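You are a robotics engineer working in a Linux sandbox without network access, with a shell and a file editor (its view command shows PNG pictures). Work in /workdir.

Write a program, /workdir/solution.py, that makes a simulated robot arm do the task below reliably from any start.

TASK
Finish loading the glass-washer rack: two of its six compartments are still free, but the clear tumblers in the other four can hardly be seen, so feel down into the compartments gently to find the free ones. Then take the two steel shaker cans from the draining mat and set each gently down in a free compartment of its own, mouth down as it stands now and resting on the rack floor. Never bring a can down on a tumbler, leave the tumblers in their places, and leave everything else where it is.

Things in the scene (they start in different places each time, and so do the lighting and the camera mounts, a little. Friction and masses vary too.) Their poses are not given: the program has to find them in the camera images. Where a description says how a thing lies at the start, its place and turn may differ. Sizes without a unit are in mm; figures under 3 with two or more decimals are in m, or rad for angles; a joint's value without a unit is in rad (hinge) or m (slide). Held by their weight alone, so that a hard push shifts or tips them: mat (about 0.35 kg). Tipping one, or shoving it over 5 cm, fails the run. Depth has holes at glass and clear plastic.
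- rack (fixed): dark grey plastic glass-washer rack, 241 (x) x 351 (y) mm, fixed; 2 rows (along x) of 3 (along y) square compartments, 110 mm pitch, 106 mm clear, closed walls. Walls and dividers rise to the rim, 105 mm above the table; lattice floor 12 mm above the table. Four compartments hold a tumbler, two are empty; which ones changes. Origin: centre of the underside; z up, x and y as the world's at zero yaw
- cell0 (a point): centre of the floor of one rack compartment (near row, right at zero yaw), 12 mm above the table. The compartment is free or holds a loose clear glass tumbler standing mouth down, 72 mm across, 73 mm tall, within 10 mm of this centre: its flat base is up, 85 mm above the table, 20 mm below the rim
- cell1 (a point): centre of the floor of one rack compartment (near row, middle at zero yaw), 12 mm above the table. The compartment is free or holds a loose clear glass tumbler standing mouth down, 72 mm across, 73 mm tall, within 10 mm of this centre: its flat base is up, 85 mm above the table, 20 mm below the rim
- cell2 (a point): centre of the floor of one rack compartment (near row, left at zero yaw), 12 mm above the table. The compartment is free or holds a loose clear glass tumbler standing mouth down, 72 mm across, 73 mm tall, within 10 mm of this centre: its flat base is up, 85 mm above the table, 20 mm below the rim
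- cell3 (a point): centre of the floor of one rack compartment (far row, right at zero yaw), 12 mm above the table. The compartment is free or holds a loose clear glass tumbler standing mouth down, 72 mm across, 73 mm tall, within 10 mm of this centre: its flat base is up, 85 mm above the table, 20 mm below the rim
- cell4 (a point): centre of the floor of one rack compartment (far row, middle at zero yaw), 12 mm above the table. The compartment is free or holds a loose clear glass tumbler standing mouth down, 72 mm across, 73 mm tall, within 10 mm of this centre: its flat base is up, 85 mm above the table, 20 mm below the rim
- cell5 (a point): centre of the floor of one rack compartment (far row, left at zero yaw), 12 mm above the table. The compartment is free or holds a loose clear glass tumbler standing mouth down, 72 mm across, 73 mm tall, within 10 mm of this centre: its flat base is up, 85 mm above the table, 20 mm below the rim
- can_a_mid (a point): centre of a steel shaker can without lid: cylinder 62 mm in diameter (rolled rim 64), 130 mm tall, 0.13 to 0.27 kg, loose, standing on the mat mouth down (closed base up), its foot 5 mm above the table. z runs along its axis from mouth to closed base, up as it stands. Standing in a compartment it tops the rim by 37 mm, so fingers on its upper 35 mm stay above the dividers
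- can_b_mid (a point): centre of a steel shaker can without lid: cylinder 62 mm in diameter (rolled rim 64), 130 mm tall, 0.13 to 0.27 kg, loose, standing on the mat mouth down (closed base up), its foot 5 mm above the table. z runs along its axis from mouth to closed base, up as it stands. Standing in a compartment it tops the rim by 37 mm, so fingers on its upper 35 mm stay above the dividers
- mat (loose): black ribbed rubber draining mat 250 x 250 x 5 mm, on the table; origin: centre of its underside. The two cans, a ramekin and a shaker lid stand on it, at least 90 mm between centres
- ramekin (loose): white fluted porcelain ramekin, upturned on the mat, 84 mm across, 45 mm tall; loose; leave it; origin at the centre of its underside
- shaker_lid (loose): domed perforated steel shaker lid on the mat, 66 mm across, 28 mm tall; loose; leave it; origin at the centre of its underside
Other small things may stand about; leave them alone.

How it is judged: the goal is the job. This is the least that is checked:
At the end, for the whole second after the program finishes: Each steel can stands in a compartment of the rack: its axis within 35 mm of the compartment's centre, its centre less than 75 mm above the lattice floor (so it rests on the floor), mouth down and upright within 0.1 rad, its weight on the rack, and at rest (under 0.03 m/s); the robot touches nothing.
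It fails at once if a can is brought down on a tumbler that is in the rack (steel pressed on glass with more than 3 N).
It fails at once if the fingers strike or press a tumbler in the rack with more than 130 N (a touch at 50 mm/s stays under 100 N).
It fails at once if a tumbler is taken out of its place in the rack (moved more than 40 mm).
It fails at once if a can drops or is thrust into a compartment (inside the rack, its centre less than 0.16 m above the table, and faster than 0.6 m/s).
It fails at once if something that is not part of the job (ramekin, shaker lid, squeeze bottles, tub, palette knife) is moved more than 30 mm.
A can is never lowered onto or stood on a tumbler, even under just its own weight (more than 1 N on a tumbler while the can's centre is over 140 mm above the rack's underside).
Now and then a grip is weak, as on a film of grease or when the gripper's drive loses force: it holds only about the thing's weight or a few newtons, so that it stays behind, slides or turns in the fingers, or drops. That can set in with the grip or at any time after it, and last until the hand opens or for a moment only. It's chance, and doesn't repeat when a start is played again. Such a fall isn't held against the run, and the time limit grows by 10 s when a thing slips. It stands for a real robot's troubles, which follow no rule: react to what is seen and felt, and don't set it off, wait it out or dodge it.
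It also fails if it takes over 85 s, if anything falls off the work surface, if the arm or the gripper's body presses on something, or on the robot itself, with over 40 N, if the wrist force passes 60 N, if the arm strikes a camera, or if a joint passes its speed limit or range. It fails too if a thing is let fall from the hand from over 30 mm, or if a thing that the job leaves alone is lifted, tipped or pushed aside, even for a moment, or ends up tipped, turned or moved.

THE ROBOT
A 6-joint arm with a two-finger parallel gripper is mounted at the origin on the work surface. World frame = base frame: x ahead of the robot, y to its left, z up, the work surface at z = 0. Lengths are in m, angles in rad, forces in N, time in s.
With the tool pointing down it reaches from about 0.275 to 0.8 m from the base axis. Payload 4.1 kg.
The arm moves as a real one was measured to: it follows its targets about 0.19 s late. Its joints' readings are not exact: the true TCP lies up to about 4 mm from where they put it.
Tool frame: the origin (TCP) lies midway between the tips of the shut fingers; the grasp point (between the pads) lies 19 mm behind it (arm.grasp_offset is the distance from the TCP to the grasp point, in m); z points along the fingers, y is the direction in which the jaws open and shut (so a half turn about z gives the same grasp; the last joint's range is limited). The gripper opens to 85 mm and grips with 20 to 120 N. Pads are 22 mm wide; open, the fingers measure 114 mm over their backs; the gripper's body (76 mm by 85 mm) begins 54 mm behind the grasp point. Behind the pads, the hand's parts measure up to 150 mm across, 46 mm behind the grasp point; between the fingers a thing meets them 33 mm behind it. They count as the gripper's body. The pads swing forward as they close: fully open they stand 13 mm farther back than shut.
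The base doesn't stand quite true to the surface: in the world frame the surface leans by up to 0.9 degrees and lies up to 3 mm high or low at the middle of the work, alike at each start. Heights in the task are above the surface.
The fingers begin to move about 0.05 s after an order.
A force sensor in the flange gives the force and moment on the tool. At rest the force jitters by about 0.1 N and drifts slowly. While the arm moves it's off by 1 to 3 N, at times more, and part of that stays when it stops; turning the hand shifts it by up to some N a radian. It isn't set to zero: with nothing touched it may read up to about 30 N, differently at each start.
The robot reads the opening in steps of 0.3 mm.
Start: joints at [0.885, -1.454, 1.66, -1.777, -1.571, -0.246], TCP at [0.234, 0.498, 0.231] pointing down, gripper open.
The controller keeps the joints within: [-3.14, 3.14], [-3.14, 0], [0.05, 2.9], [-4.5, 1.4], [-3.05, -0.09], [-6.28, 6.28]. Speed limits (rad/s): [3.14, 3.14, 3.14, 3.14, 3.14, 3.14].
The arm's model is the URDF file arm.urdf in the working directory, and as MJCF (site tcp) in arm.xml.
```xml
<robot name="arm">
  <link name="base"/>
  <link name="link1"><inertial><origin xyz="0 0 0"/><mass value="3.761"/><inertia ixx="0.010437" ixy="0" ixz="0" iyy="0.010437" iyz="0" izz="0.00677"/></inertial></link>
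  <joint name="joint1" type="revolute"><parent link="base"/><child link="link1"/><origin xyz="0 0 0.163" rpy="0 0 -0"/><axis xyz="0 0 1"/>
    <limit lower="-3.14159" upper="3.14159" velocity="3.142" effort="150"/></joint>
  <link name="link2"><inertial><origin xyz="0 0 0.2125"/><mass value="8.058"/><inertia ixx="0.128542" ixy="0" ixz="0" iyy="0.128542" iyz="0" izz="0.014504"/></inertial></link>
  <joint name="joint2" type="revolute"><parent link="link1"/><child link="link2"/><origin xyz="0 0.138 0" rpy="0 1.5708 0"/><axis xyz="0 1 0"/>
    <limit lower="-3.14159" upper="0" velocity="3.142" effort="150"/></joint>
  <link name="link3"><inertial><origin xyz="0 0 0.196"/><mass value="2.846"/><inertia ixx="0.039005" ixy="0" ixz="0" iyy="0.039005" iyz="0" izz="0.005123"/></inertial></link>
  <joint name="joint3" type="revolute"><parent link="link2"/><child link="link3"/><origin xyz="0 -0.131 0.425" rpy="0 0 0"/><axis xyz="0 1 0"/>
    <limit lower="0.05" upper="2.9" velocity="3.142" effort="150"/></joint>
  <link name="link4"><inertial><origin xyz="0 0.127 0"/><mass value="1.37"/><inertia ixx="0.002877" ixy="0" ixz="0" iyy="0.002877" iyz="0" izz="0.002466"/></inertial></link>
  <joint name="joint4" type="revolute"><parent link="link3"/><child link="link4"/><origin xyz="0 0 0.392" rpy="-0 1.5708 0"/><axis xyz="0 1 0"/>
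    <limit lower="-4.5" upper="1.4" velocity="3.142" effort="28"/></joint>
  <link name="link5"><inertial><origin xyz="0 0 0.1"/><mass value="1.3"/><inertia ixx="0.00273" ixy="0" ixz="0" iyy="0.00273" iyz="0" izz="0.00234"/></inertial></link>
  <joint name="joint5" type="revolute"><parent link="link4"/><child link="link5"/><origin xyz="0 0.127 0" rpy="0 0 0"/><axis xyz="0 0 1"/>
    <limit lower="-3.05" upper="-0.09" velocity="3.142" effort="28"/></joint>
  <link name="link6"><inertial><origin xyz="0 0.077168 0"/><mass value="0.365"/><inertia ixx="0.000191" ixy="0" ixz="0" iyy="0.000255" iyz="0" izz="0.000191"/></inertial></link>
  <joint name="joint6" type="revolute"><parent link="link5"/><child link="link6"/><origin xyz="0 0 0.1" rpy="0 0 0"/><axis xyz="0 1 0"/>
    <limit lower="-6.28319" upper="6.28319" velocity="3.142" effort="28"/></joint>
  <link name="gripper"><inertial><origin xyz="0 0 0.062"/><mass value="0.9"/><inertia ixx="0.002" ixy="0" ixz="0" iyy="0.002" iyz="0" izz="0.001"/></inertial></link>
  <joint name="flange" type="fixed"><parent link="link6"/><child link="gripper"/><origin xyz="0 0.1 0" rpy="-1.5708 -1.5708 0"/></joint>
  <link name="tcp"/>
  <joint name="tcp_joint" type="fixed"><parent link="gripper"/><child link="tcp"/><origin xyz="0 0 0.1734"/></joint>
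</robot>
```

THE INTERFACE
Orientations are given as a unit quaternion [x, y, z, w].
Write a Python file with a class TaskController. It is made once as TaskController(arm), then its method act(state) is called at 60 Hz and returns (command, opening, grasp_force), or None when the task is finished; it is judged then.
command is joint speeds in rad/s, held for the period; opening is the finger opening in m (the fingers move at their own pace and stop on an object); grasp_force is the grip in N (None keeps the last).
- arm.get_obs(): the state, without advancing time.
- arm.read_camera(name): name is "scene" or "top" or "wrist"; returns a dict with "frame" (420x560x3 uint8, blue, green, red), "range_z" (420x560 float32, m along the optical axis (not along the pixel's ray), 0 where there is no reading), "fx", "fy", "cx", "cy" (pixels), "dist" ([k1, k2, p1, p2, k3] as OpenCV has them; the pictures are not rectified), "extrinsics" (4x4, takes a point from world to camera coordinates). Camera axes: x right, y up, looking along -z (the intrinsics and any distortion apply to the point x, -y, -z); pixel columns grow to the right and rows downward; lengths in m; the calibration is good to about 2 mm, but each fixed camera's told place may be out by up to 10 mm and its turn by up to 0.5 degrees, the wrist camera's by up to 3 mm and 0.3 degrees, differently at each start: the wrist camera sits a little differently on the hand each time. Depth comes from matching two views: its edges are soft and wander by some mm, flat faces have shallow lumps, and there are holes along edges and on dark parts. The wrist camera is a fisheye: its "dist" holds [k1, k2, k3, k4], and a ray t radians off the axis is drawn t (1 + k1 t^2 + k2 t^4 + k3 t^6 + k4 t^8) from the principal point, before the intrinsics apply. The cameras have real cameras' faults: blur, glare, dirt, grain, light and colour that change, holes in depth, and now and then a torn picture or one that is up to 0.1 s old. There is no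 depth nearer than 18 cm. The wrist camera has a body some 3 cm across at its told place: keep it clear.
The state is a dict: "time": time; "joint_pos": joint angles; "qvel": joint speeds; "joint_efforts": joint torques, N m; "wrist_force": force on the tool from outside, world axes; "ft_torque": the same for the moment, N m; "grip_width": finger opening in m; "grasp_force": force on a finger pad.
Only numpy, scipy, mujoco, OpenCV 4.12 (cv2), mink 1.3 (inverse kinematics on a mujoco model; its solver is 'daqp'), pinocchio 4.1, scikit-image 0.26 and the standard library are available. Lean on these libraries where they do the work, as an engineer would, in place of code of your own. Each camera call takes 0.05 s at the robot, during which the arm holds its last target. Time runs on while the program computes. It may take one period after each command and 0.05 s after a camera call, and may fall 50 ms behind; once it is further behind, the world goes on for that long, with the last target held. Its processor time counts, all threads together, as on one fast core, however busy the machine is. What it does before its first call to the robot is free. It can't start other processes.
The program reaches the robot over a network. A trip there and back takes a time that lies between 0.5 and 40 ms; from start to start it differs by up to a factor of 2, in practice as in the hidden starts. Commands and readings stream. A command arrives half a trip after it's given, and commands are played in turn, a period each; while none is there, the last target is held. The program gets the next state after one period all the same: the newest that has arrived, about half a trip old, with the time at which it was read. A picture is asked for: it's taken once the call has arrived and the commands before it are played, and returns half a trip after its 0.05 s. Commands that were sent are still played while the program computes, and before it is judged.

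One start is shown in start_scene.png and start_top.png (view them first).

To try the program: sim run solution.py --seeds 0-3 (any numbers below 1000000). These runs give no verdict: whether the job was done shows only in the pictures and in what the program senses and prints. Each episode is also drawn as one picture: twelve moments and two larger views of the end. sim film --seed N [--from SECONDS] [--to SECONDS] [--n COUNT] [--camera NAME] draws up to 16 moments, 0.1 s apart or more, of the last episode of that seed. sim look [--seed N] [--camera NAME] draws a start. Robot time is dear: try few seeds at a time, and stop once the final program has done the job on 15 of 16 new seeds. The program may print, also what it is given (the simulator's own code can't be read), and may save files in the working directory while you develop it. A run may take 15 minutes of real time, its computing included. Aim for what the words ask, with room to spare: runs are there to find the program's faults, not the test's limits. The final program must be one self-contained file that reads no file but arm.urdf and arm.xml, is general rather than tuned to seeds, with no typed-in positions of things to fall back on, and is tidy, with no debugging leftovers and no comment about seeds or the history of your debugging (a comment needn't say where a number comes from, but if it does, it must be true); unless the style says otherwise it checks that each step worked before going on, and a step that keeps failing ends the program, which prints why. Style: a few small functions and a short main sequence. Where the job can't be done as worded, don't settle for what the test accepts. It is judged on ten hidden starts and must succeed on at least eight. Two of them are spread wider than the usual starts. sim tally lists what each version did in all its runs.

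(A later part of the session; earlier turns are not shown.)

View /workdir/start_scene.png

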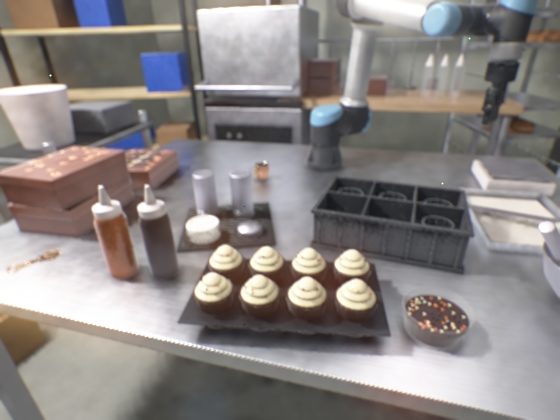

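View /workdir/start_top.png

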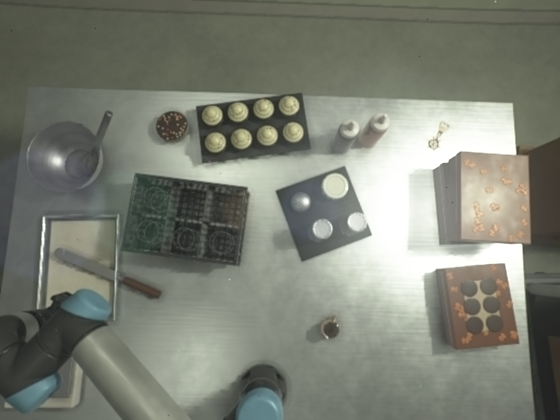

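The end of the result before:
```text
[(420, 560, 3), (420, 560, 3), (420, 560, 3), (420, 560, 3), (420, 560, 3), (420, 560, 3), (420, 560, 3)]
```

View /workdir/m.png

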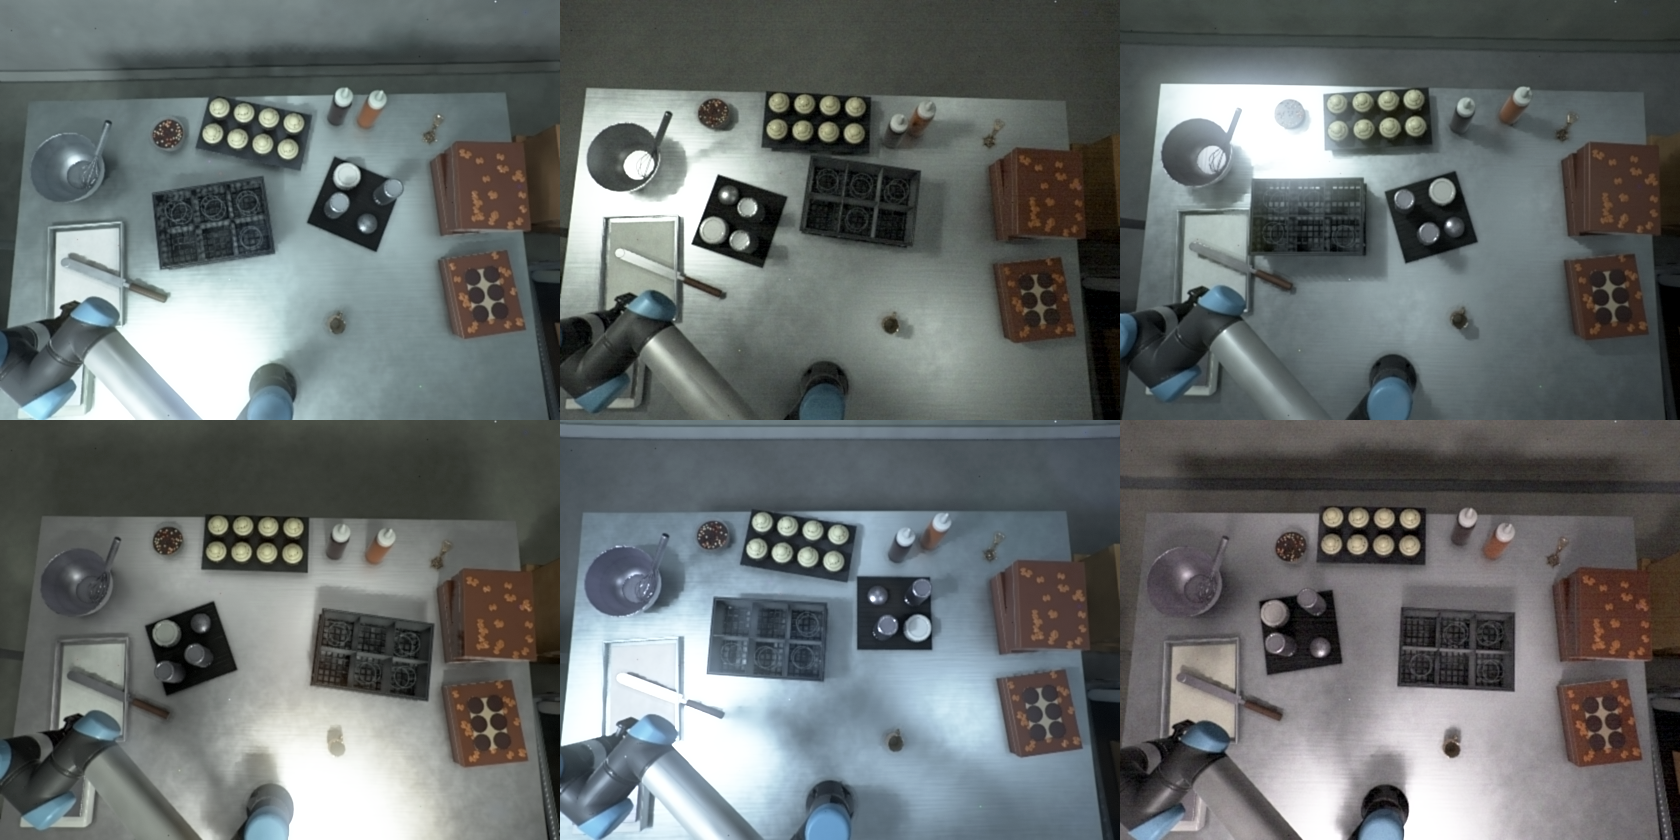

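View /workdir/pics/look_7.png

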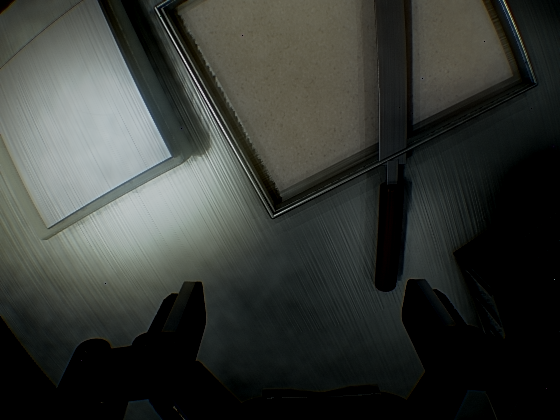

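```bash
cd /workdir; mkdir -p data; cat > cap.py <<'E'
import numpy as np, pickle, time, os
class TaskController:
    def __init__(s, arm):
        s.arm=arm
    def act(s, st):
        d={n:[s.arm.read_camera(n) for _ in range(3)] for n in ('top','scene')}
        d['wrist']=[s.arm.read_camera('wrist')]
        d['st']=st
        f='data/cap_%d.pkl'%int(abs(d['top'][0]['extrinsics'][0][3])*1e7)
        pickle.dump(d,open(f,'wb')); print(f, st, s.arm.grasp_offset, [a for a in dir(s.arm) if a[0]!='_'])
        return None
E
sim run cap.py --seeds 0-3
```

```text
seed 0: ran (1.67 s)
  peaks (forces smoothed over 0.04 s; joint_speed as a share of its limit): {'wrist_N': 0.02, 'joint_speed': 0.0}
  printed:
    data/cap_346935.pkl {'time': 0.0, 'joint_pos': array([ 0.884892, -1.453512,  1.66002 , -1.777296, -1.5708  , -0.246132]), 'qvel': array([ 5.47919009e-04, -1.59700243e-04, -5.79483214e-04, -4.47367128e-05,
           -2.94695813e-04,  1.95333615e-04]), 'joint_efforts': array([-2.97931567e-01, -2.76823578e+01, -2.27136671e+01, -2.57641706e+00,
           -1.30663680e-02,  1.92290850e-02]), 'wrist_force': array([  6.34042363,  12.21968787, -20.47010672]), 'ft_torque': array([ 0.28164076, -0.36851307, -0.13226284]), 'grasp_force': 0.0, 'grip_width': 0.085272} 0.0187 ['Unreachable', 'get_obs', 'grasp_offset', 'read_camera']
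seed 1: ran (1.67 s)
  peaks (forces smoothed over 0.04 s; joint_speed as a share of its limit): {'wrist_N': 0.02, 'joint_speed': 0.0}
  printed:
    data/cap_94859.pkl {'time': 0.0, 'joint_pos': array([ 0.884904, -1.453488,  1.660008, -1.777308, -1.5708  , -0.246096]), 'qvel': array([ 5.75793764e-05,  1.85955001e-04, -4.74902223e-04,  2.20861558e-04,
            1.06976633e-03,  8.14029626e-04]), 'joint_efforts': array([ -0.28749514, -27.74546683, -22.6898476 ,  -2.56926989,
             0.04011532,   0.04479547]), 'wrist_force': array([  1.82893969, -11.62557582,  -5.27785145]), 'ft_torque': array([-0.12045467,  0.05209818, -0.14959373]), 'grasp_force': 0.0, 'grip_width': 0.085272} 0.0187 ['Unreachable', 'get_obs', 'grasp_offset', 'read_camera']
seed 2: ran (1.67 s)
  peaks (forces smoothed over 0.04 s; joint_speed as a share of its limit): {'wrist_N': 0.02, 'joint_speed': 0.0}
  printed:
    data/cap_471362.pkl {'time': 0.0, 'joint_pos': array([ 0.884928, -1.453488,  1.660008, -1.777296, -1.570812, -0.246084]), 'qvel': array([-3.08443315e-05, -2.56753481e-04,  5.81508854e-04,  5.06207073e-04,
            7.26188642e-04, -3.26050228e-04]), 'joint_efforts': array([-2.97758676e-01, -2.77878894e+01, -2.27155479e+01, -2.57737647e+00,
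           -8.69943765e-03, -3.46887915e-02]), 'wrist_force': array([ -0.47375853,  -4.44964337, -17.56055604]), 'ft_torque': array([ 0.1735719 ,  0.22893025, -0.06201858]), 'grasp_force': 0.0, 'grip_width': 0.085272} 0.0187 ['Unreachable', 'get_obs', 'grasp_offset', 'read_camera']
seed 3: ran (1.67 s)
  peaks (forces smoothed over 0.04 s; joint_speed as a share of its limit): {'wrist_N': 0.02, 'joint_speed': 0.0}
  printed:
    data/cap_290858.pkl {'time': 0.0, 'joint_pos': array([ 0.884904, -1.4535  ,  1.659996, -1.777296, -1.570776, -0.246096]), 'qvel': array([-0.00014762,  0.00041524,  0.0002082 ,  0.00064736,  0.00015646,
           -0.00015954]), 'joint_efforts': array([-3.38039024e-01, -2.78591635e+01, -2.27263902e+01, -2.52338318e+00,
            1.40109810e-02, -6.92321048e-03]), 'wrist_force': array([ 5.76052184, -0.0274786 ,  0.52952963]), 'ft_torque': array([-0.00043844, -0.07551279, -0.03587032]), 'grasp_force': 0.0, 'grip_width': 0.085272} 0.0187 ['Unreachable', 'get_obs', 'grasp_offset', 'read_camera']
4 run
```

```bash
cd /workdir; cat > v.py <<'E'
import numpy as np, cv2, pickle, glob, mujoco
np.set_printoptions(precision=4,suppress=True)
def cloud(c,fish=False):
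    K=np.array([[c['fx'],0,c['cx']],[0,c['fy'],c['cy']],[0,0,1.]])
    u,v=np.meshgrid(np.arange(560.),np.arange(420.)); p=np.stack([u,v],-1).reshape(-1,1,2)
    n=(cv2.fisheye.undistortPoints(p,K,np.array(c['dist'],float)) if fish else cv2.undistortPoints(p,K,np.array(c['dist'],float))).reshape(420,560,2)
    z=c['range_z']; P=np.stack([n[...,0]*z,-n[...,1]*z,-z],-1)
    T=np.linalg.inv(c['extrinsics']); return P@T[:3,:3].T+T[:3,3], z>0
def col(P,ok):
    h=cv2.applyColorMap(np.clip((P[...,2]+.02)/.18*255,0,255).astype('u1'),cv2.COLORMAP_TURBO); h[~ok]=0; return h
if __name__=='__main__':
  rows=[]
  m=mujoco.MjModel.from_xml_path('arm.xml'); dd=mujoco.MjData(m)
  for f in ['346935','94859','471362','290858']:
    d=pickle.load(open(f'data/cap_{f}.pkl','rb'))
    for n in ('top','scene','wrist'):
        c=d[n][0]; print(n,[c[k] for k in('fx','fy','cx','cy','dist')],np.linalg.inv(c['extrinsics'])[:3,3], c.keys() if f=='94859' else '')
    dd.qpos[:]=d['st']['joint_pos']; mujoco.mj_forward(m,dd); T=np.eye(4); T[:3,:3]=dd.site_xmat[0].reshape(3,3); T[:3,3]=dd.site_xpos[0]
    print(np.linalg.inv(T)@np.linalg.inv(c['extrinsics']))
    a=col(*cloud(d['top'][0]))[110:320,110:470]; b=col(*cloud(d['scene'][0]))
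    rows.append(np.hstack([cv2.resize(a,None,fx=2,fy=2,interpolation=0),b]))
  print(T)
  cv2.imwrite('m.png',np.vstack(rows))
E
python v.py
```

View /workdir/m.png

```text
top [370.055, 370.055, 279.5, 209.5, array([-0.05,  0.06,  0.  ,  0.  ,  0.  ])] [ 0.403  -0.0417  1.2041] 
scene [343.7175, 343.1925, 281.565, 212.78125, array([-0.0536,  0.0599,  0.0004,  0.0013, -0.0205])] [1.3351 0.2149 0.4729] 
wrist [366.8875, 366.625, 279.5, 209.5, array([-0.012,  0.   ,  0.   ,  0.   ])] [0.2575 0.5762 0.374 ] 
[[-0.0001  0.9482  0.3177  0.0811]
 [ 1.      0.0001  0.0002 -0.0123]
 [ 0.0002  0.3177 -0.9482 -0.1427]
 [ 0.      0.      0.      1.    ]]
top [370.055, 370.055, 279.5, 209.5, array([-0.05,  0.06,  0.  ,  0.  ,  0.  ])] [ 0.3807 -0.0296  1.2223] dict_keys(['frame', 'range_z', 'fx', 'fy', 'cx', 'cy', 'dist', 'extrinsics'])
scene [343.7175, 343.1925, 281.565, 212.78125, array([-0.0536,  0.0599,  0.0004,  0.0013, -0.0205])] [1.3392 0.1949 0.4306] dict_keys(['frame', 'range_z', 'fx', 'fy', 'cx', 'cy', 'dist', 'extrinsics'])
wrist [366.8875, 366.625, 279.5, 209.5, array([-0.012,  0.   ,  0.   ,  0.   ])] [0.2575 0.5762 0.374 ] dict_keys(['frame', 'range_z', 'fx', 'fy', 'cx', 'cy', 'dist', 'extrinsics'])
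[[-0.0001  0.9482  0.3177  0.0811]
 [ 1.      0.      0.0002 -0.0123]
 [ 0.0002  0.3177 -0.9482 -0.1427]
 [ 0.      0.      0.      1.    ]]
top [370.055, 370.055, 279.5, 209.5, array([-0.05,  0.06,  0.  ,  0.  ,  0.  ])] [ 0.3957 -0.0146  1.2319] 
scene [343.7175, 343.1925, 281.565, 212.78125, array([-0.0536,  0.0599,  0.0004,  0.0013, -0.0205])] [1.353  0.2244 0.4546] 
wrist [366.8875, 366.625, 279.5, 209.5, array([-0.012,  0.   ,  0.   ,  0.   ])] [0.2575 0.5762 0.374 ] 
[[-0.0001  0.9482  0.3177  0.0811]
 [ 1.      0.0001  0.0002 -0.0123]
 [ 0.0002  0.3177 -0.9482 -0.1427]
 [ 0.      0.      0.      1.    ]]
top [370.055, 370.055, 279.5, 209.5, array([-0.05,  0.06,  0.  ,  0.  ,  0.  ])] [ 0.4083 -0.0312  1.2318] 
scene [343.7175, 343.1925, 281.565, 212.78125, array([-0.0536,  0.0599,  0.0004,  0.0013, -0.0205])] [1.3535 0.2098 0.4561] 
wrist [366.8875, 366.625, 279.5, 209.5, array([-0.012,  0.   ,  0.   ,  0.   ])] [0.2575 0.5762 0.374 ] 
[[-0.0001  0.9482  0.3177  0.0811]
 [ 1.      0.      0.0002 -0.0123]
 [ 0.0002  0.3177 -0.9482 -0.1427]
 [ 0.      0.      0.      1.    ]]
[[ 0.4258  0.9048 -0.      0.2341]
 [ 0.9048 -0.4258  0.      0.4977]
 [ 0.     -0.     -1.      0.2313]
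 [ 0.      0.      0.      1.    ]]
```

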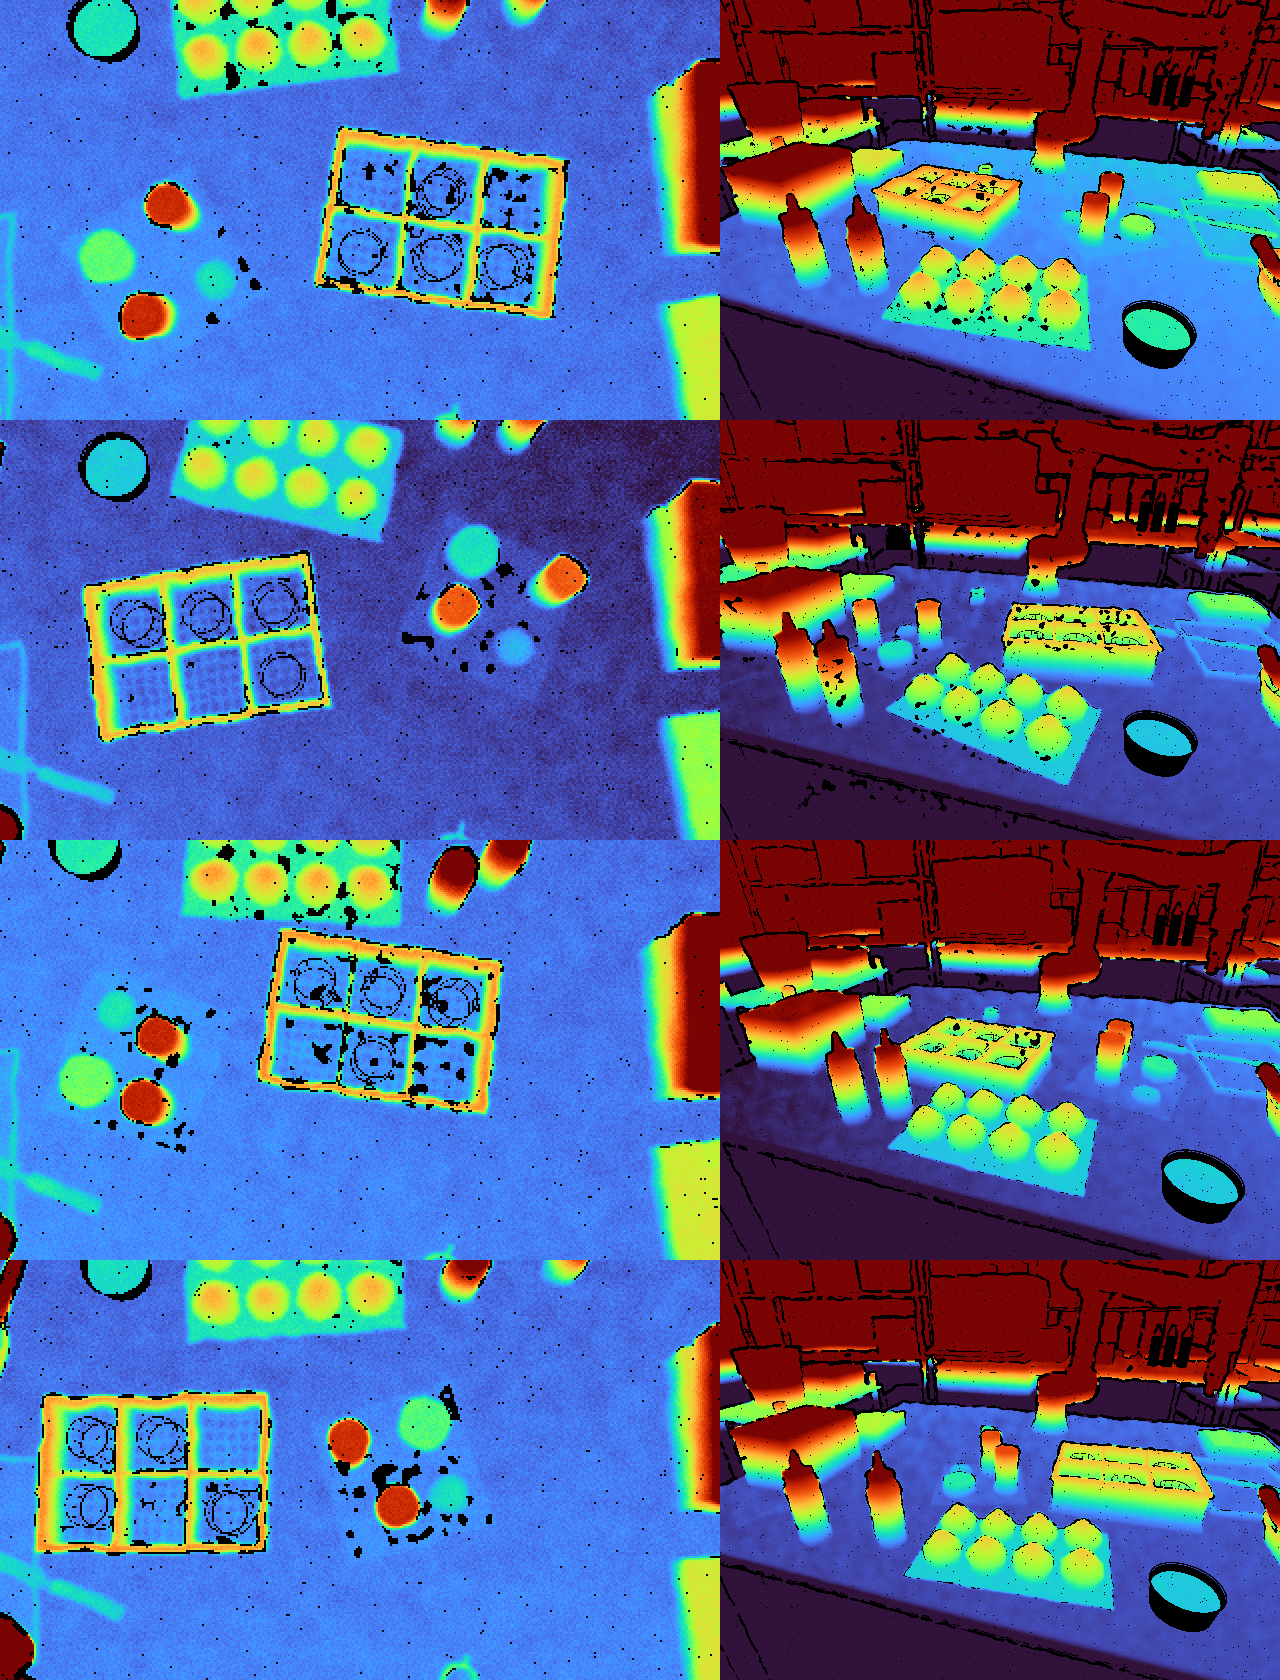

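```bash
cd /workdir; cat > solution.py <<'E'
"""Feel for the two free compartments of a glass rack and stand a shaker can in each."""
import cv2
import mink
import mujoco
import numpy as np
from scipy import ndimage
from scipy.optimize import least_squares
from scipy.spatial.transform import Rotation, Slerp

DT = 1 / 60
UP = np.array([0.0, 0.0, 1.0])

# Sizes in m; heights are above the table.
PITCH, RACK_HALF, CELL_HALF = 0.110, np.array([0.1205, 0.1755]), 0.053
RIM, FLOOR, TUMBLER_TOP = 0.105, 0.012, 0.085
CELLS = PITCH * np.array([[-.5, 1], [-.5, 0], [-.5, -1], [.5, -1], [.5, 0], [.5, 1]])
CAN_RADIUS, CAN_HEIGHT = 0.031, 0.130
OPEN, GRIP_DEPTH, GRIP_FORCE = 0.085, 0.039, 60.0
VIEW_HEIGHT = 0.27
GRID, GRID_ORIGIN, GRID_SHAPE = 0.004, np.array([0.0, -0.8]), (225, 400)


class Failure(Exception):
    """A step could not be done."""


def turn(yaw):
    return np.array([[np.cos(yaw), -np.sin(yaw)], [np.sin(yaw), np.cos(yaw)]])


def down(yaw):
    """Tool orientation: fingers down, wrist camera on the side that yaw points to."""
    return Rotation.from_euler("xz", [np.pi, yaw])


class View:
    """One camera's depth picture as world points, with their heights above the table."""

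    def __init__(self, arm, name):
        shot = arm.read_camera(name)
        rows, cols = np.nonzero(shot["range_z"])
        if name == "wrist":
            rows, cols = rows[::3], cols[::3]
        matrix = np.array([[shot["fx"], 0, shot["cx"]], [0, shot["fy"], shot["cy"]], [0, 0, 1]])
        lens = cv2.fisheye if name == "wrist" else cv2
        pixels = np.stack([cols, rows], -1)[:, None].astype(float)
        x, y = lens.undistortPoints(pixels, matrix, np.asarray(shot["dist"], float))[:, 0].T
        points = np.stack([x, -y, -np.ones_like(x)], -1) * shot["range_z"][rows, cols, None]
        pose = np.linalg.inv(shot["extrinsics"])
        points = points @ pose[:3, :3].T + pose[:3, 3]
        index = np.round((points[:, :2] - GRID_ORIGIN) / GRID).astype(int)
        keep = np.all((index >= 0) & (index < GRID_SHAPE), axis=1)
        self.xy, self.z, self.index = points[keep, :2], points[keep, 2], tuple(index[keep].T)
        self.plane = fit_table(self.xy[::7], self.z[::7])
        self.height = self.z - self.table(self.xy)
        self.map = np.zeros(GRID_SHAPE)
        np.maximum.at(self.map, self.index, self.height)

    def table(self, xy):
        return xy @ self.plane[:2] + self.plane[2]


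def fit_table(xy, z):
    terms, plane = np.c_[xy, np.ones(len(z))], np.zeros(3)
    for band in (0.035, 0.015, 0.008, 0.005, 0.003, 0.003):
        near = np.abs(z - terms @ plane) < band
        plane = np.linalg.lstsq(terms[near], z[near], rcond=None)[0]
    return plane


def wall_distance(local):
    """Distance from points in the rack's frame to the nearest wall's or divider's middle."""
    x, y = np.abs(local).T
    wall_x, wall_y = RACK_HALF - 0.006
    across = np.hypot(np.minimum(x, np.abs(x - wall_x)), np.maximum(y - wall_y, 0))
    along = np.hypot(np.minimum(np.abs(y - PITCH / 2), np.abs(y - wall_y)), np.maximum(x - wall_x, 0))
    return np.minimum(across, along)


def search_rack(view):
    rim = (np.abs(view.map - RIM + 0.01) < 0.025).astype(np.float32)
    half = 58
    offsets = GRID * np.mgrid[-half:half + 1, -half:half + 1].reshape(2, -1).T
    matches = []
    for yaw in np.radians(np.arange(-90, 90, 3)):
        gap = wall_distance(offsets @ turn(yaw)).reshape(2 * half + 1, -1)
        wall, clear = gap < 0.008, (gap > 0.016) & (gap < 0.04)
        score = cv2.filter2D(rim, -1, wall / wall.sum() - clear / clear.sum(), borderType=cv2.BORDER_CONSTANT)
        peak = np.unravel_index(score.argmax(), GRID_SHAPE)
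        matches.append((score[peak], *(GRID_ORIGIN + GRID * np.array(peak)), yaw))
    score, *pose = max(matches)
    return np.array(pose) if score > 0.4 else None


def fit_rack(view, guess):
    def gaps(pose, xy):
        return wall_distance((xy - pose[:2]) @ turn(pose[2]))

    xy = view.xy[np.abs(view.height - RIM) < 0.012]
    xy = xy[gaps(guess, xy) < 0.035]
    if len(xy) < 300:
        return None
    fit = least_squares(gaps, guess, args=(xy,), loss="soft_l1", f_scale=0.005)
    return fit.x if np.median(fit.fun) < 0.006 else None


def standing_cans(view):
    """Centres of the top faces of the cans that stand on end, best match first."""
    labels, count = ndimage.label(ndimage.binary_closing(view.map > 0.122), np.ones((3, 3)))
    high = view.height > 0.122
    owner, xy, z, height = labels[view.index][high], view.xy[high], view.z[high], view.height[high]
    found = []
    for label in range(1, count + 1):
        mine = owner == label
        if mine.sum() < 100 or np.percentile(height[mine], 95) > 0.155:
            continue
        outline = cv2.convexHull((1000 * xy[mine]).astype(np.float32))
        moments = cv2.moments(outline)
        misfit = np.abs(np.array(cv2.minAreaRect(outline)[1]) / 1000 - 2 * CAN_RADIUS).max()
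        if misfit < 0.015:
            found.append((misfit, moments["m10"] / moments["m00"] / 1000, moments["m01"] / moments["m00"] / 1000, np.median(z[mine])))
    return [np.array(can[1:]) for can in sorted(found)]


class TaskController:
    def __init__(self, arm):
        self.arm = arm
        model = mujoco.MjModel.from_xml_path("arm.xml")
        self.target, self.actual = mink.Configuration(model), mink.Configuration(model)
        self.task = mink.FrameTask("tcp", "site", position_cost=1.0, orientation_cost=0.5)
        self.limits = [mink.ConfigurationLimit(model),
                       mink.VelocityLimit(model, {f"joint{i}": 2.4 for i in range(1, 7)})]
        self.state = arm.get_obs()
        self.target.update(self.state["joint_pos"])
        self.opening = OPEN
        self.steps = self.main()

    def act(self, state):
        self.state = state
        try:
            return next(self.steps), self.opening, GRIP_FORCE
        except StopIteration:
            return None
        except Failure as failure:
            print("Stopped:", failure)
            return None

    def pose(self, measured=False):
        if measured:
            self.actual.update(self.state["joint_pos"])
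        frame = (self.actual if measured else self.target).get_transform_frame_to_world("tcp", "site")
        return frame.translation().copy(), Rotation.from_matrix(frame.rotation().as_matrix())

    def step_to(self, position, rotation):
        self.task.set_target(mink.SE3.from_rotation_and_translation(mink.SO3.from_matrix(rotation.as_matrix()), position))
        speeds = mink.solve_ik(self.target, [self.task], DT, "daqp", damping=1e-6, limits=self.limits)
        self.target.integrate_inplace(speeds, DT)
        return speeds

    def wait(self, seconds):
        for _ in range(round(seconds / DT)):
            yield np.zeros(6)

    def move(self, goal, rotation=None, speed=0.35):
        start, now = self.pose()
        rotation = now if rotation is None else rotation
        distance, angle = np.linalg.norm(goal - start), (rotation * now.inv()).magnitude()
        seconds = max(distance / speed, 1.6 * distance ** 0.5, angle / 1.1, 0.7 * angle ** 0.5, 0.1)
        turning = Slerp([0, 1], Rotation.concatenate([now, rotation]))
        for t in np.linspace(0, 1, round(seconds / DT) + 1)[1:]:
            share = min(1.0, t ** 3 * (10 - 15 * t + 6 * t * t))
            yield self.step_to(start + share * (goal - start), turning(share))

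    def feel_down(self, lowest, speed, threshold):
        yield from self.wait(0.3)
        position, rotation = self.pose()
        forces = []
        while self.pose(True)[0][2] > lowest:
            forces.append(self.state["wrist_force"][2])
            if forces[-1] - np.median(forces[-30:]) > threshold:
                position[2] = self.pose(True)[0][2]
                yield self.step_to(position, rotation)
                return position[2]
            position[2] -= speed * DT
            yield self.step_to(position, rotation)
        return None

    def look(self, xy, yaw, height=VIEW_HEIGHT):
        yield from self.move(np.r_[xy - turn(yaw) @ [0.045, 0], height], down(yaw))
        yield from self.wait(0.45)
        return View(self.arm, "wrist")

    def main(self):
        top = View(self.arm, "top")
        rack0 = fit_rack(top, search_rack(top))
        cans = standing_cans(top)
        print("top", rack0, cans, top.plane)
        view = yield from self.look(rack0[:2], rack0[2], 0.31)
        rack = fit_rack(view, rack0)
        print("wrist", rack, view.plane)
        self.opening = 0.0
        free = []
        for xy in rack[:2] + CELLS @ turn(rack[2]).T:
            cell = np.r_[xy, view.table(xy)]
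            yield from self.move(cell + (RIM + 0.02) * UP, down(rack[2]))
            yield from self.move(cell + (TUMBLER_TOP + 0.010) * UP)
            z = yield from self.feel_down(cell[2] + TUMBLER_TOP - 0.012, 0.015, 4.0)
            print("cell", cell, z and z - cell[2], self.state["time"])
            yield from self.move(cell + (RIM + 0.02) * UP)
            if z is None:
                free.append(cell)
        self.opening = OPEN
        for i, (can, cell) in enumerate(zip(cans, free)):
            yield from self.move(np.r_[self.pose()[0][:2], 0.2])
            d = cans[0] - cans[1]
            yaw = np.arctan(d[1] / d[0]) if i == 0 else 0
            v = yield from self.look(can[:2], yaw)
            print("seen", standing_cans(v), v.plane)
            can = min(standing_cans(v), key=lambda c: np.linalg.norm(c - can))
            yield from self.move(can + 0.02 * UP)
            yield from self.move(can - GRIP_DEPTH * UP, speed=0.08)
            yield from self.wait(0.2)
            self.opening = 0.0
            yield from self.wait(0.8)
            print("grip", self.state["grip_width"], self.state["grasp_force"], self.state["time"])
            carry = cell[2] + RIM + 0.035 + CAN_HEIGHT - GRIP_DEPTH
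            yield from self.move(np.r_[can[:2], carry], speed=0.15)
            yield from self.move(np.r_[cell[:2], carry], speed=0.25)
            seat = cell + (FLOOR + CAN_HEIGHT - GRIP_DEPTH) * UP
            yield from self.move(seat + 0.012 * UP, speed=0.08)
            z = yield from self.feel_down(seat[2] - 0.008, 0.012, 4.0)
            print("set", z and z - seat[2], self.state["grip_width"], self.state["time"])
            yield from self.wait(0.3)
            self.opening = OPEN
            yield from self.wait(0.5)
            yield from self.move(seat + 0.07 * UP, speed=0.12)
        v = yield from self.look(rack[:2], rack[2], 0.31)
        print("end", standing_cans(v), free)
E
cat > devtail.py <<'E'


import pickle as _pk, os as _os
np.set_printoptions(precision=4, suppress=True, linewidth=200)
_Base = TaskController
class _Arm:
    def __init__(s, arm): s.a=arm; s.shots=[]; s.t=0; s.grasp_offset=arm.grasp_offset
    def get_obs(s): return s.a.get_obs()
    def read_camera(s,n):
        c=s.a.read_camera(n); s.shots.append((s.t,n,c)); return c
class TaskController(_Base):
    def __init__(s, arm):
        super().__init__(_Arm(arm)); s.log=[]; s.tag=None; s.ns=0
    def dump(s):
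        if not s.arm.shots: return
        if s.tag is None:
            s.tag='data/r%d'%int(abs(s.arm.shots[0][2]['extrinsics'][0][3])*1e7); print(s.tag); _os.makedirs(s.tag,exist_ok=True)
            for f in _os.listdir(s.tag): _os.remove(s.tag+'/'+f)
        np.save(s.tag+'/log.npy',np.array(s.log))
        while s.ns<len(s.arm.shots):
            _pk.dump(s.arm.shots[s.ns],open(s.tag+'/s%02d.pkl'%s.ns,'wb')); s.ns+=1
    def act(s, st):
        s.arm.t=st['time']
        try: r=super().act(st)
        except Exception:
            s.dump(); raise
        s.log.append(np.r_[st['time'],s.pose()[0],s.pose(True)[0],st['wrist_force'],st['ft_torque'],st['grip_width'],st['grasp_force'],s.opening])
        if r is None or len(s.log)%30==0: s.dump()
        return r
E
cat > dev.sh <<'E'
cat ${2:-solution.py} devtail.py > dev.py; sim run dev.py --seeds $1
E
cat > t1.py <<'E'
from solution import *
import pickle,time
np.set_printoptions(precision=4,suppress=True)
class A:
    def __init__(s,c): s.c=c
    def read_camera(s,n): return s.c
if __name__=='__main__':
  for f in ['346935','94859','471362','290858']:
    d=pickle.load(open(f'data/cap_{f}.pkl','rb'))
    for c in d['top']:
        t=time.process_time(); v=View(A(c),'top'); t1=time.process_time(); r=search_rack(v); print(r,fit_rack(v,r),standing_cans(v),v.plane,round(t1-t,2),round(time.process_time()-t1,2))
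E
python t1.py
```

```text
[ 0.516  -0.196  -0.1571] [ 0.5158 -0.1931 -0.1519] [array([0.3825, 0.2438, 0.141 ]), array([0.5433, 0.212 , 0.1395])] [-0.0111  0.0063  0.0118] 0.22 0.53
[ 0.516  -0.196  -0.1571] [ 0.5157 -0.193  -0.146 ] [array([0.5445, 0.2126, 0.1403]), array([0.3817, 0.2441, 0.142 ])] [-0.0111  0.0064  0.012 ] 0.15 0.52
[ 0.516  -0.196  -0.1571] [ 0.516  -0.193  -0.1504] [array([0.3814, 0.2453, 0.1419]), array([0.5439, 0.2122, 0.1401])] [-0.0113  0.0061  0.012 ] 0.1 0.48
[0.508  0.188  0.1571] [0.5092 0.1846 0.135 ] [array([ 0.599 , -0.3651,  0.1233]), array([ 0.5571, -0.1988,  0.1251])] [-0.0121  0.0126  0.0015] 0.12 0.51
[0.512  0.188  0.1571] [0.5092 0.1848 0.1325] [array([ 0.5993, -0.3653,  0.1232]), array([ 0.5579, -0.1988,  0.1249])] [-0.0117  0.0123  0.0014] 0.18 0.43
[0.512  0.188  0.1571] [0.5096 0.1847 0.1341] [array([ 0.5994, -0.3661,  0.1238]), array([ 0.5573, -0.1988,  0.1249])] [-0.0121  0.0123  0.0015] 0.09 0.49
[ 0.588  -0.1    -0.1047] [ 0.5858 -0.1003 -0.1264] [array([0.454 , 0.253 , 0.1432]), array([0.5518, 0.2362, 0.1423])] [-0.0055  0.0064  0.0121] 0.15 0.55
[ 0.588  -0.1    -0.1047] [ 0.5859 -0.1003 -0.1245] [array([0.4547, 0.2542, 0.1434]), array([0.5535, 0.2364, 0.1426])] [-0.0056  0.0064  0.0122] 0.14 0.53
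[ 0.588  -0.1    -0.1047] [ 0.5863 -0.1008 -0.1302] [array([0.553 , 0.2351, 0.1422]), array([0.4537, 0.2535, 0.1438])] [-0.0055  0.0063  0.0122] 0.1 0.52
[0.504 0.268 0.   ] [0.5045 0.2673 0.0253] [array([ 0.4612, -0.1051,  0.1395]), array([ 0.5572, -0.0304,  0.139 ])] [-0.0112 -0.0007  0.0129] 0.23 0.5
[0.504 0.268 0.   ] [0.5043 0.2673 0.0261] [array([ 0.4606, -0.1045,  0.1396]), array([ 0.556 , -0.0309,  0.1381])] [-0.0111 -0.0005  0.0129] 0.12 0.54
[0.504 0.272 0.   ] [0.5043 0.2676 0.0221] [array([ 0.4605, -0.1053,  0.1401]), array([ 0.5578, -0.0315,  0.1382])] [-0.0114 -0.0007  0.0129] 0.13 0.55
```

```bash
cd /workdir; time sh dev.sh 0-2
```

```text
seed 0: ran (44.66 s, 0.23 s of it while the program computed)
  peaks (forces smoothed over 0.04 s; joint_speed as a share of its limit): {'wrist_N': 17.2, 'joint_speed': 0.53}
  printed:
    top [ 0.5158 -0.1931 -0.1519] [array([0.3825, 0.2438, 0.141 ]), array([0.5433, 0.212 , 0.1395])] [-0.0111  0.0063  0.0118]
    data/r346935
    wrist [ 0.5067 -0.1971 -0.1499] [-0.0167  0.0045  0.0092]
    cell [ 0.4687 -0.0801  0.001 ] 0.08321484184784181 5.1667
    cell [ 0.4523 -0.1888  0.0008] 0.08319386504083597 7.6
    cell [ 0.4359 -0.2976  0.0006] 0.08318175226626011 10.0333
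    cell [ 0.5446 -0.314  -0.0013] None 13.1333
    cell [ 0.5611 -0.2053 -0.0011] 0.08390329098315732 15.55
    cell [ 0.5775 -0.0965 -0.0009] None 18.6333
    seen [array([0.3707, 0.242 , 0.1364])] [-0.008  0.005  0.006]
    grip 0.06072 63.49655628204346 23.45
    set -0.0008448818373969769 0.06072 29.6667
    seen [array([0.5326, 0.2101, 0.1345])] [-0.0171  0.0034  0.01  ]
    grip 0.06072 64.16720867156982 35.625
    set -0.0008033159759151531 0.06072 40.7583
    end [array([ 0.5771, -0.0974,  0.1392]), array([ 0.5432, -0.3176,  0.1386])] [array([ 0.5446, -0.314 , -0.0013]), array([ 0.5775, -0.0965, -0.0009])]
seed 1: ran (44.18 s, 0.32 s of it while the program computed)
  peaks (forces smoothed over 0.04 s; joint_speed as a share of its limit): {'wrist_N': 16.88, 'joint_speed': 0.76}
  printed:
    top [0.5092 0.1846 0.135 ] [array([ 0.599 , -0.3651,  0.1233]), array([ 0.5571, -0.1988,  0.1251])] [-0.0121  0.0126  0.0015]
    data/r94859
    wrist [0.5133 0.1715 0.1306] [-0.0137 -0.0012  0.0069]
    cell [0.4445 0.2734 0.0005] None 4.9917
    cell [0.4588 0.1644 0.0004] None 8.125
    cell [0.4731 0.0553 0.0004] 0.08441766249292736 10.5083
    cell [ 0.5822  0.0696 -0.0012] 0.08491626074968407 12.8083
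    cell [ 0.5678  0.1787 -0.0011] 0.08543079112152097 15.075
    cell [ 0.5535  0.2878 -0.001 ] 0.08592249950139239 17.3083
    seen [array([ 0.6041, -0.378 ,  0.1303]), array([ 0.5648, -0.2129,  0.131 ])] [-0.0156  0.0012  0.0064]
    grip 0.061512000000000004 23.82086008787155 22.625
    set 0.002156745917311409 0.06072 28.9917
    seen [array([ 0.5601, -0.2134,  0.1309])] [-0.0174  0.0008  0.0071]
    grip 0.06072 65.77915906906128 34.825
    set -0.001368325389973335 0.06072 40.375
    end [array([0.4587, 0.1645, 0.1406]), array([0.4441, 0.2728, 0.1405])] [array([0.4445, 0.2734, 0.0005]), array([0.4588, 0.1644, 0.0004])]
seed 2: ran (41.76 s, 0.24 s of it while the program computed)
  peaks (forces smoothed over 0.04 s; joint_speed as a share of its limit): {'wrist_N': 14.22, 'joint_speed': 0.46}
  printed:
    top [ 0.5858 -0.1003 -0.1264] [array([0.454 , 0.253 , 0.1432]), array([0.5518, 0.2362, 0.1423])] [-0.0055  0.0064  0.0121]
    data/r471362
    wrist [ 0.5736 -0.106  -0.1305] [-0.0154 -0.0034  0.0051]
    cell [ 0.5333  0.0102 -0.0031] None 5.7
    cell [ 0.519  -0.0989 -0.0025] 0.08618891350295749 7.9667
    cell [ 0.5047 -0.2079 -0.0019] None 11.05
    cell [ 0.6138 -0.2222 -0.0036] 0.0857270694888415 13.35
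    cell [ 0.6281 -0.1132 -0.0042] 0.08669215746900527 15.5333
    cell [ 0.6424 -0.0041 -0.0048] 0.08766901740105647 17.65
    seen [array([0.4409, 0.25  , 0.1334]), array([0.537 , 0.2323, 0.1325])] [-0.0112 -0.0029  0.0057]
    grip 0.060984000000000003 63.63621711730957 22.2333
    set 0.00015601047753181774 0.060984000000000003 27.0667
    seen [array([0.5328, 0.0074, 0.1404]), array([0.5392, 0.2316, 0.1323])] [-0.0144 -0.0023  0.007 ]
    grip 0.060984000000000003 63.9579176902771 32.3167
    set 0.00027511997674799227 0.060984000000000003 37.9
    end [array([ 0.5531, -0.0172,  0.1329]), array([ 0.4874, -0.2108,  0.1387])] [array([ 0.5333,  0.0102, -0.0031]), array([ 0.5047, -0.2079, -0.0019])]
seed 0 drawn, picture: /workdir/pics/film_7_0.png
seed 1 drawn, picture: /workdir/pics/film_7_1.png
seed 2 drawn, picture: /workdir/pics/film_7_2.png
3 run

real	1m11.852s
user	0m0.044s
sys	0m0.023s
```

View /workdir/pics/film_7_2.png

```bash
cd /workdir; cat > pl.py <<'E'
import numpy as np,cv2,sys
def plot(tag,t0,t1,W=1500):
    L=np.load(f'data/{tag}/log.npy'); L=L[(L[:,0]>=t0)&(L[:,0]<=t1)]; t1=min(t1,L[-1,0])
    rows=[]
    for name,Y in [('z',L[:,[3,6]]),('F',L[:,7:10]-L[0,7:10]),('T',L[:,10:13]-L[0,10:13]),('w',np.clip(L[:,[13]],.055,.07)),('gf',L[:,[14]])]:
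        H=200 if name=='F' else 90
        im=np.full((H,W,3),255,'u1'); lo,hi=Y.min(),Y.max()+1e-9
        for t in range(int(t0),int(t1)+1):
            x=int((t-t0)/(t1-t0)*W); cv2.line(im,(x,0),(x,H),(225,)*3)
            if name=='F': cv2.putText(im,str(t),(x,30),0,.35,(0,0,0))
        for y,c in zip(Y.T,[(0,0,255),(0,160,0),(255,0,0)]):
            cv2.polylines(im,[np.c_[(L[:,0]-t0)/(t1-t0)*W,H-3-(y-lo)/(hi-lo)*(H-6)].astype('i4')],False,c)
        cv2.putText(im,f'{tag} {name} {lo:.3f}..{hi:.3f}',(2,12),0,.45,(0,0,0)); im[-1]=0; rows.append(im)
    return np.vstack(rows)
cv2.imwrite('m.png',np.vstack([plot(t,float(sys.argv[1]),float(sys.argv[2])) for t in sys.argv[3:]]))
E
python pl.py 0 45 r346935 r94859 r471362
```

View /workdir/m.png

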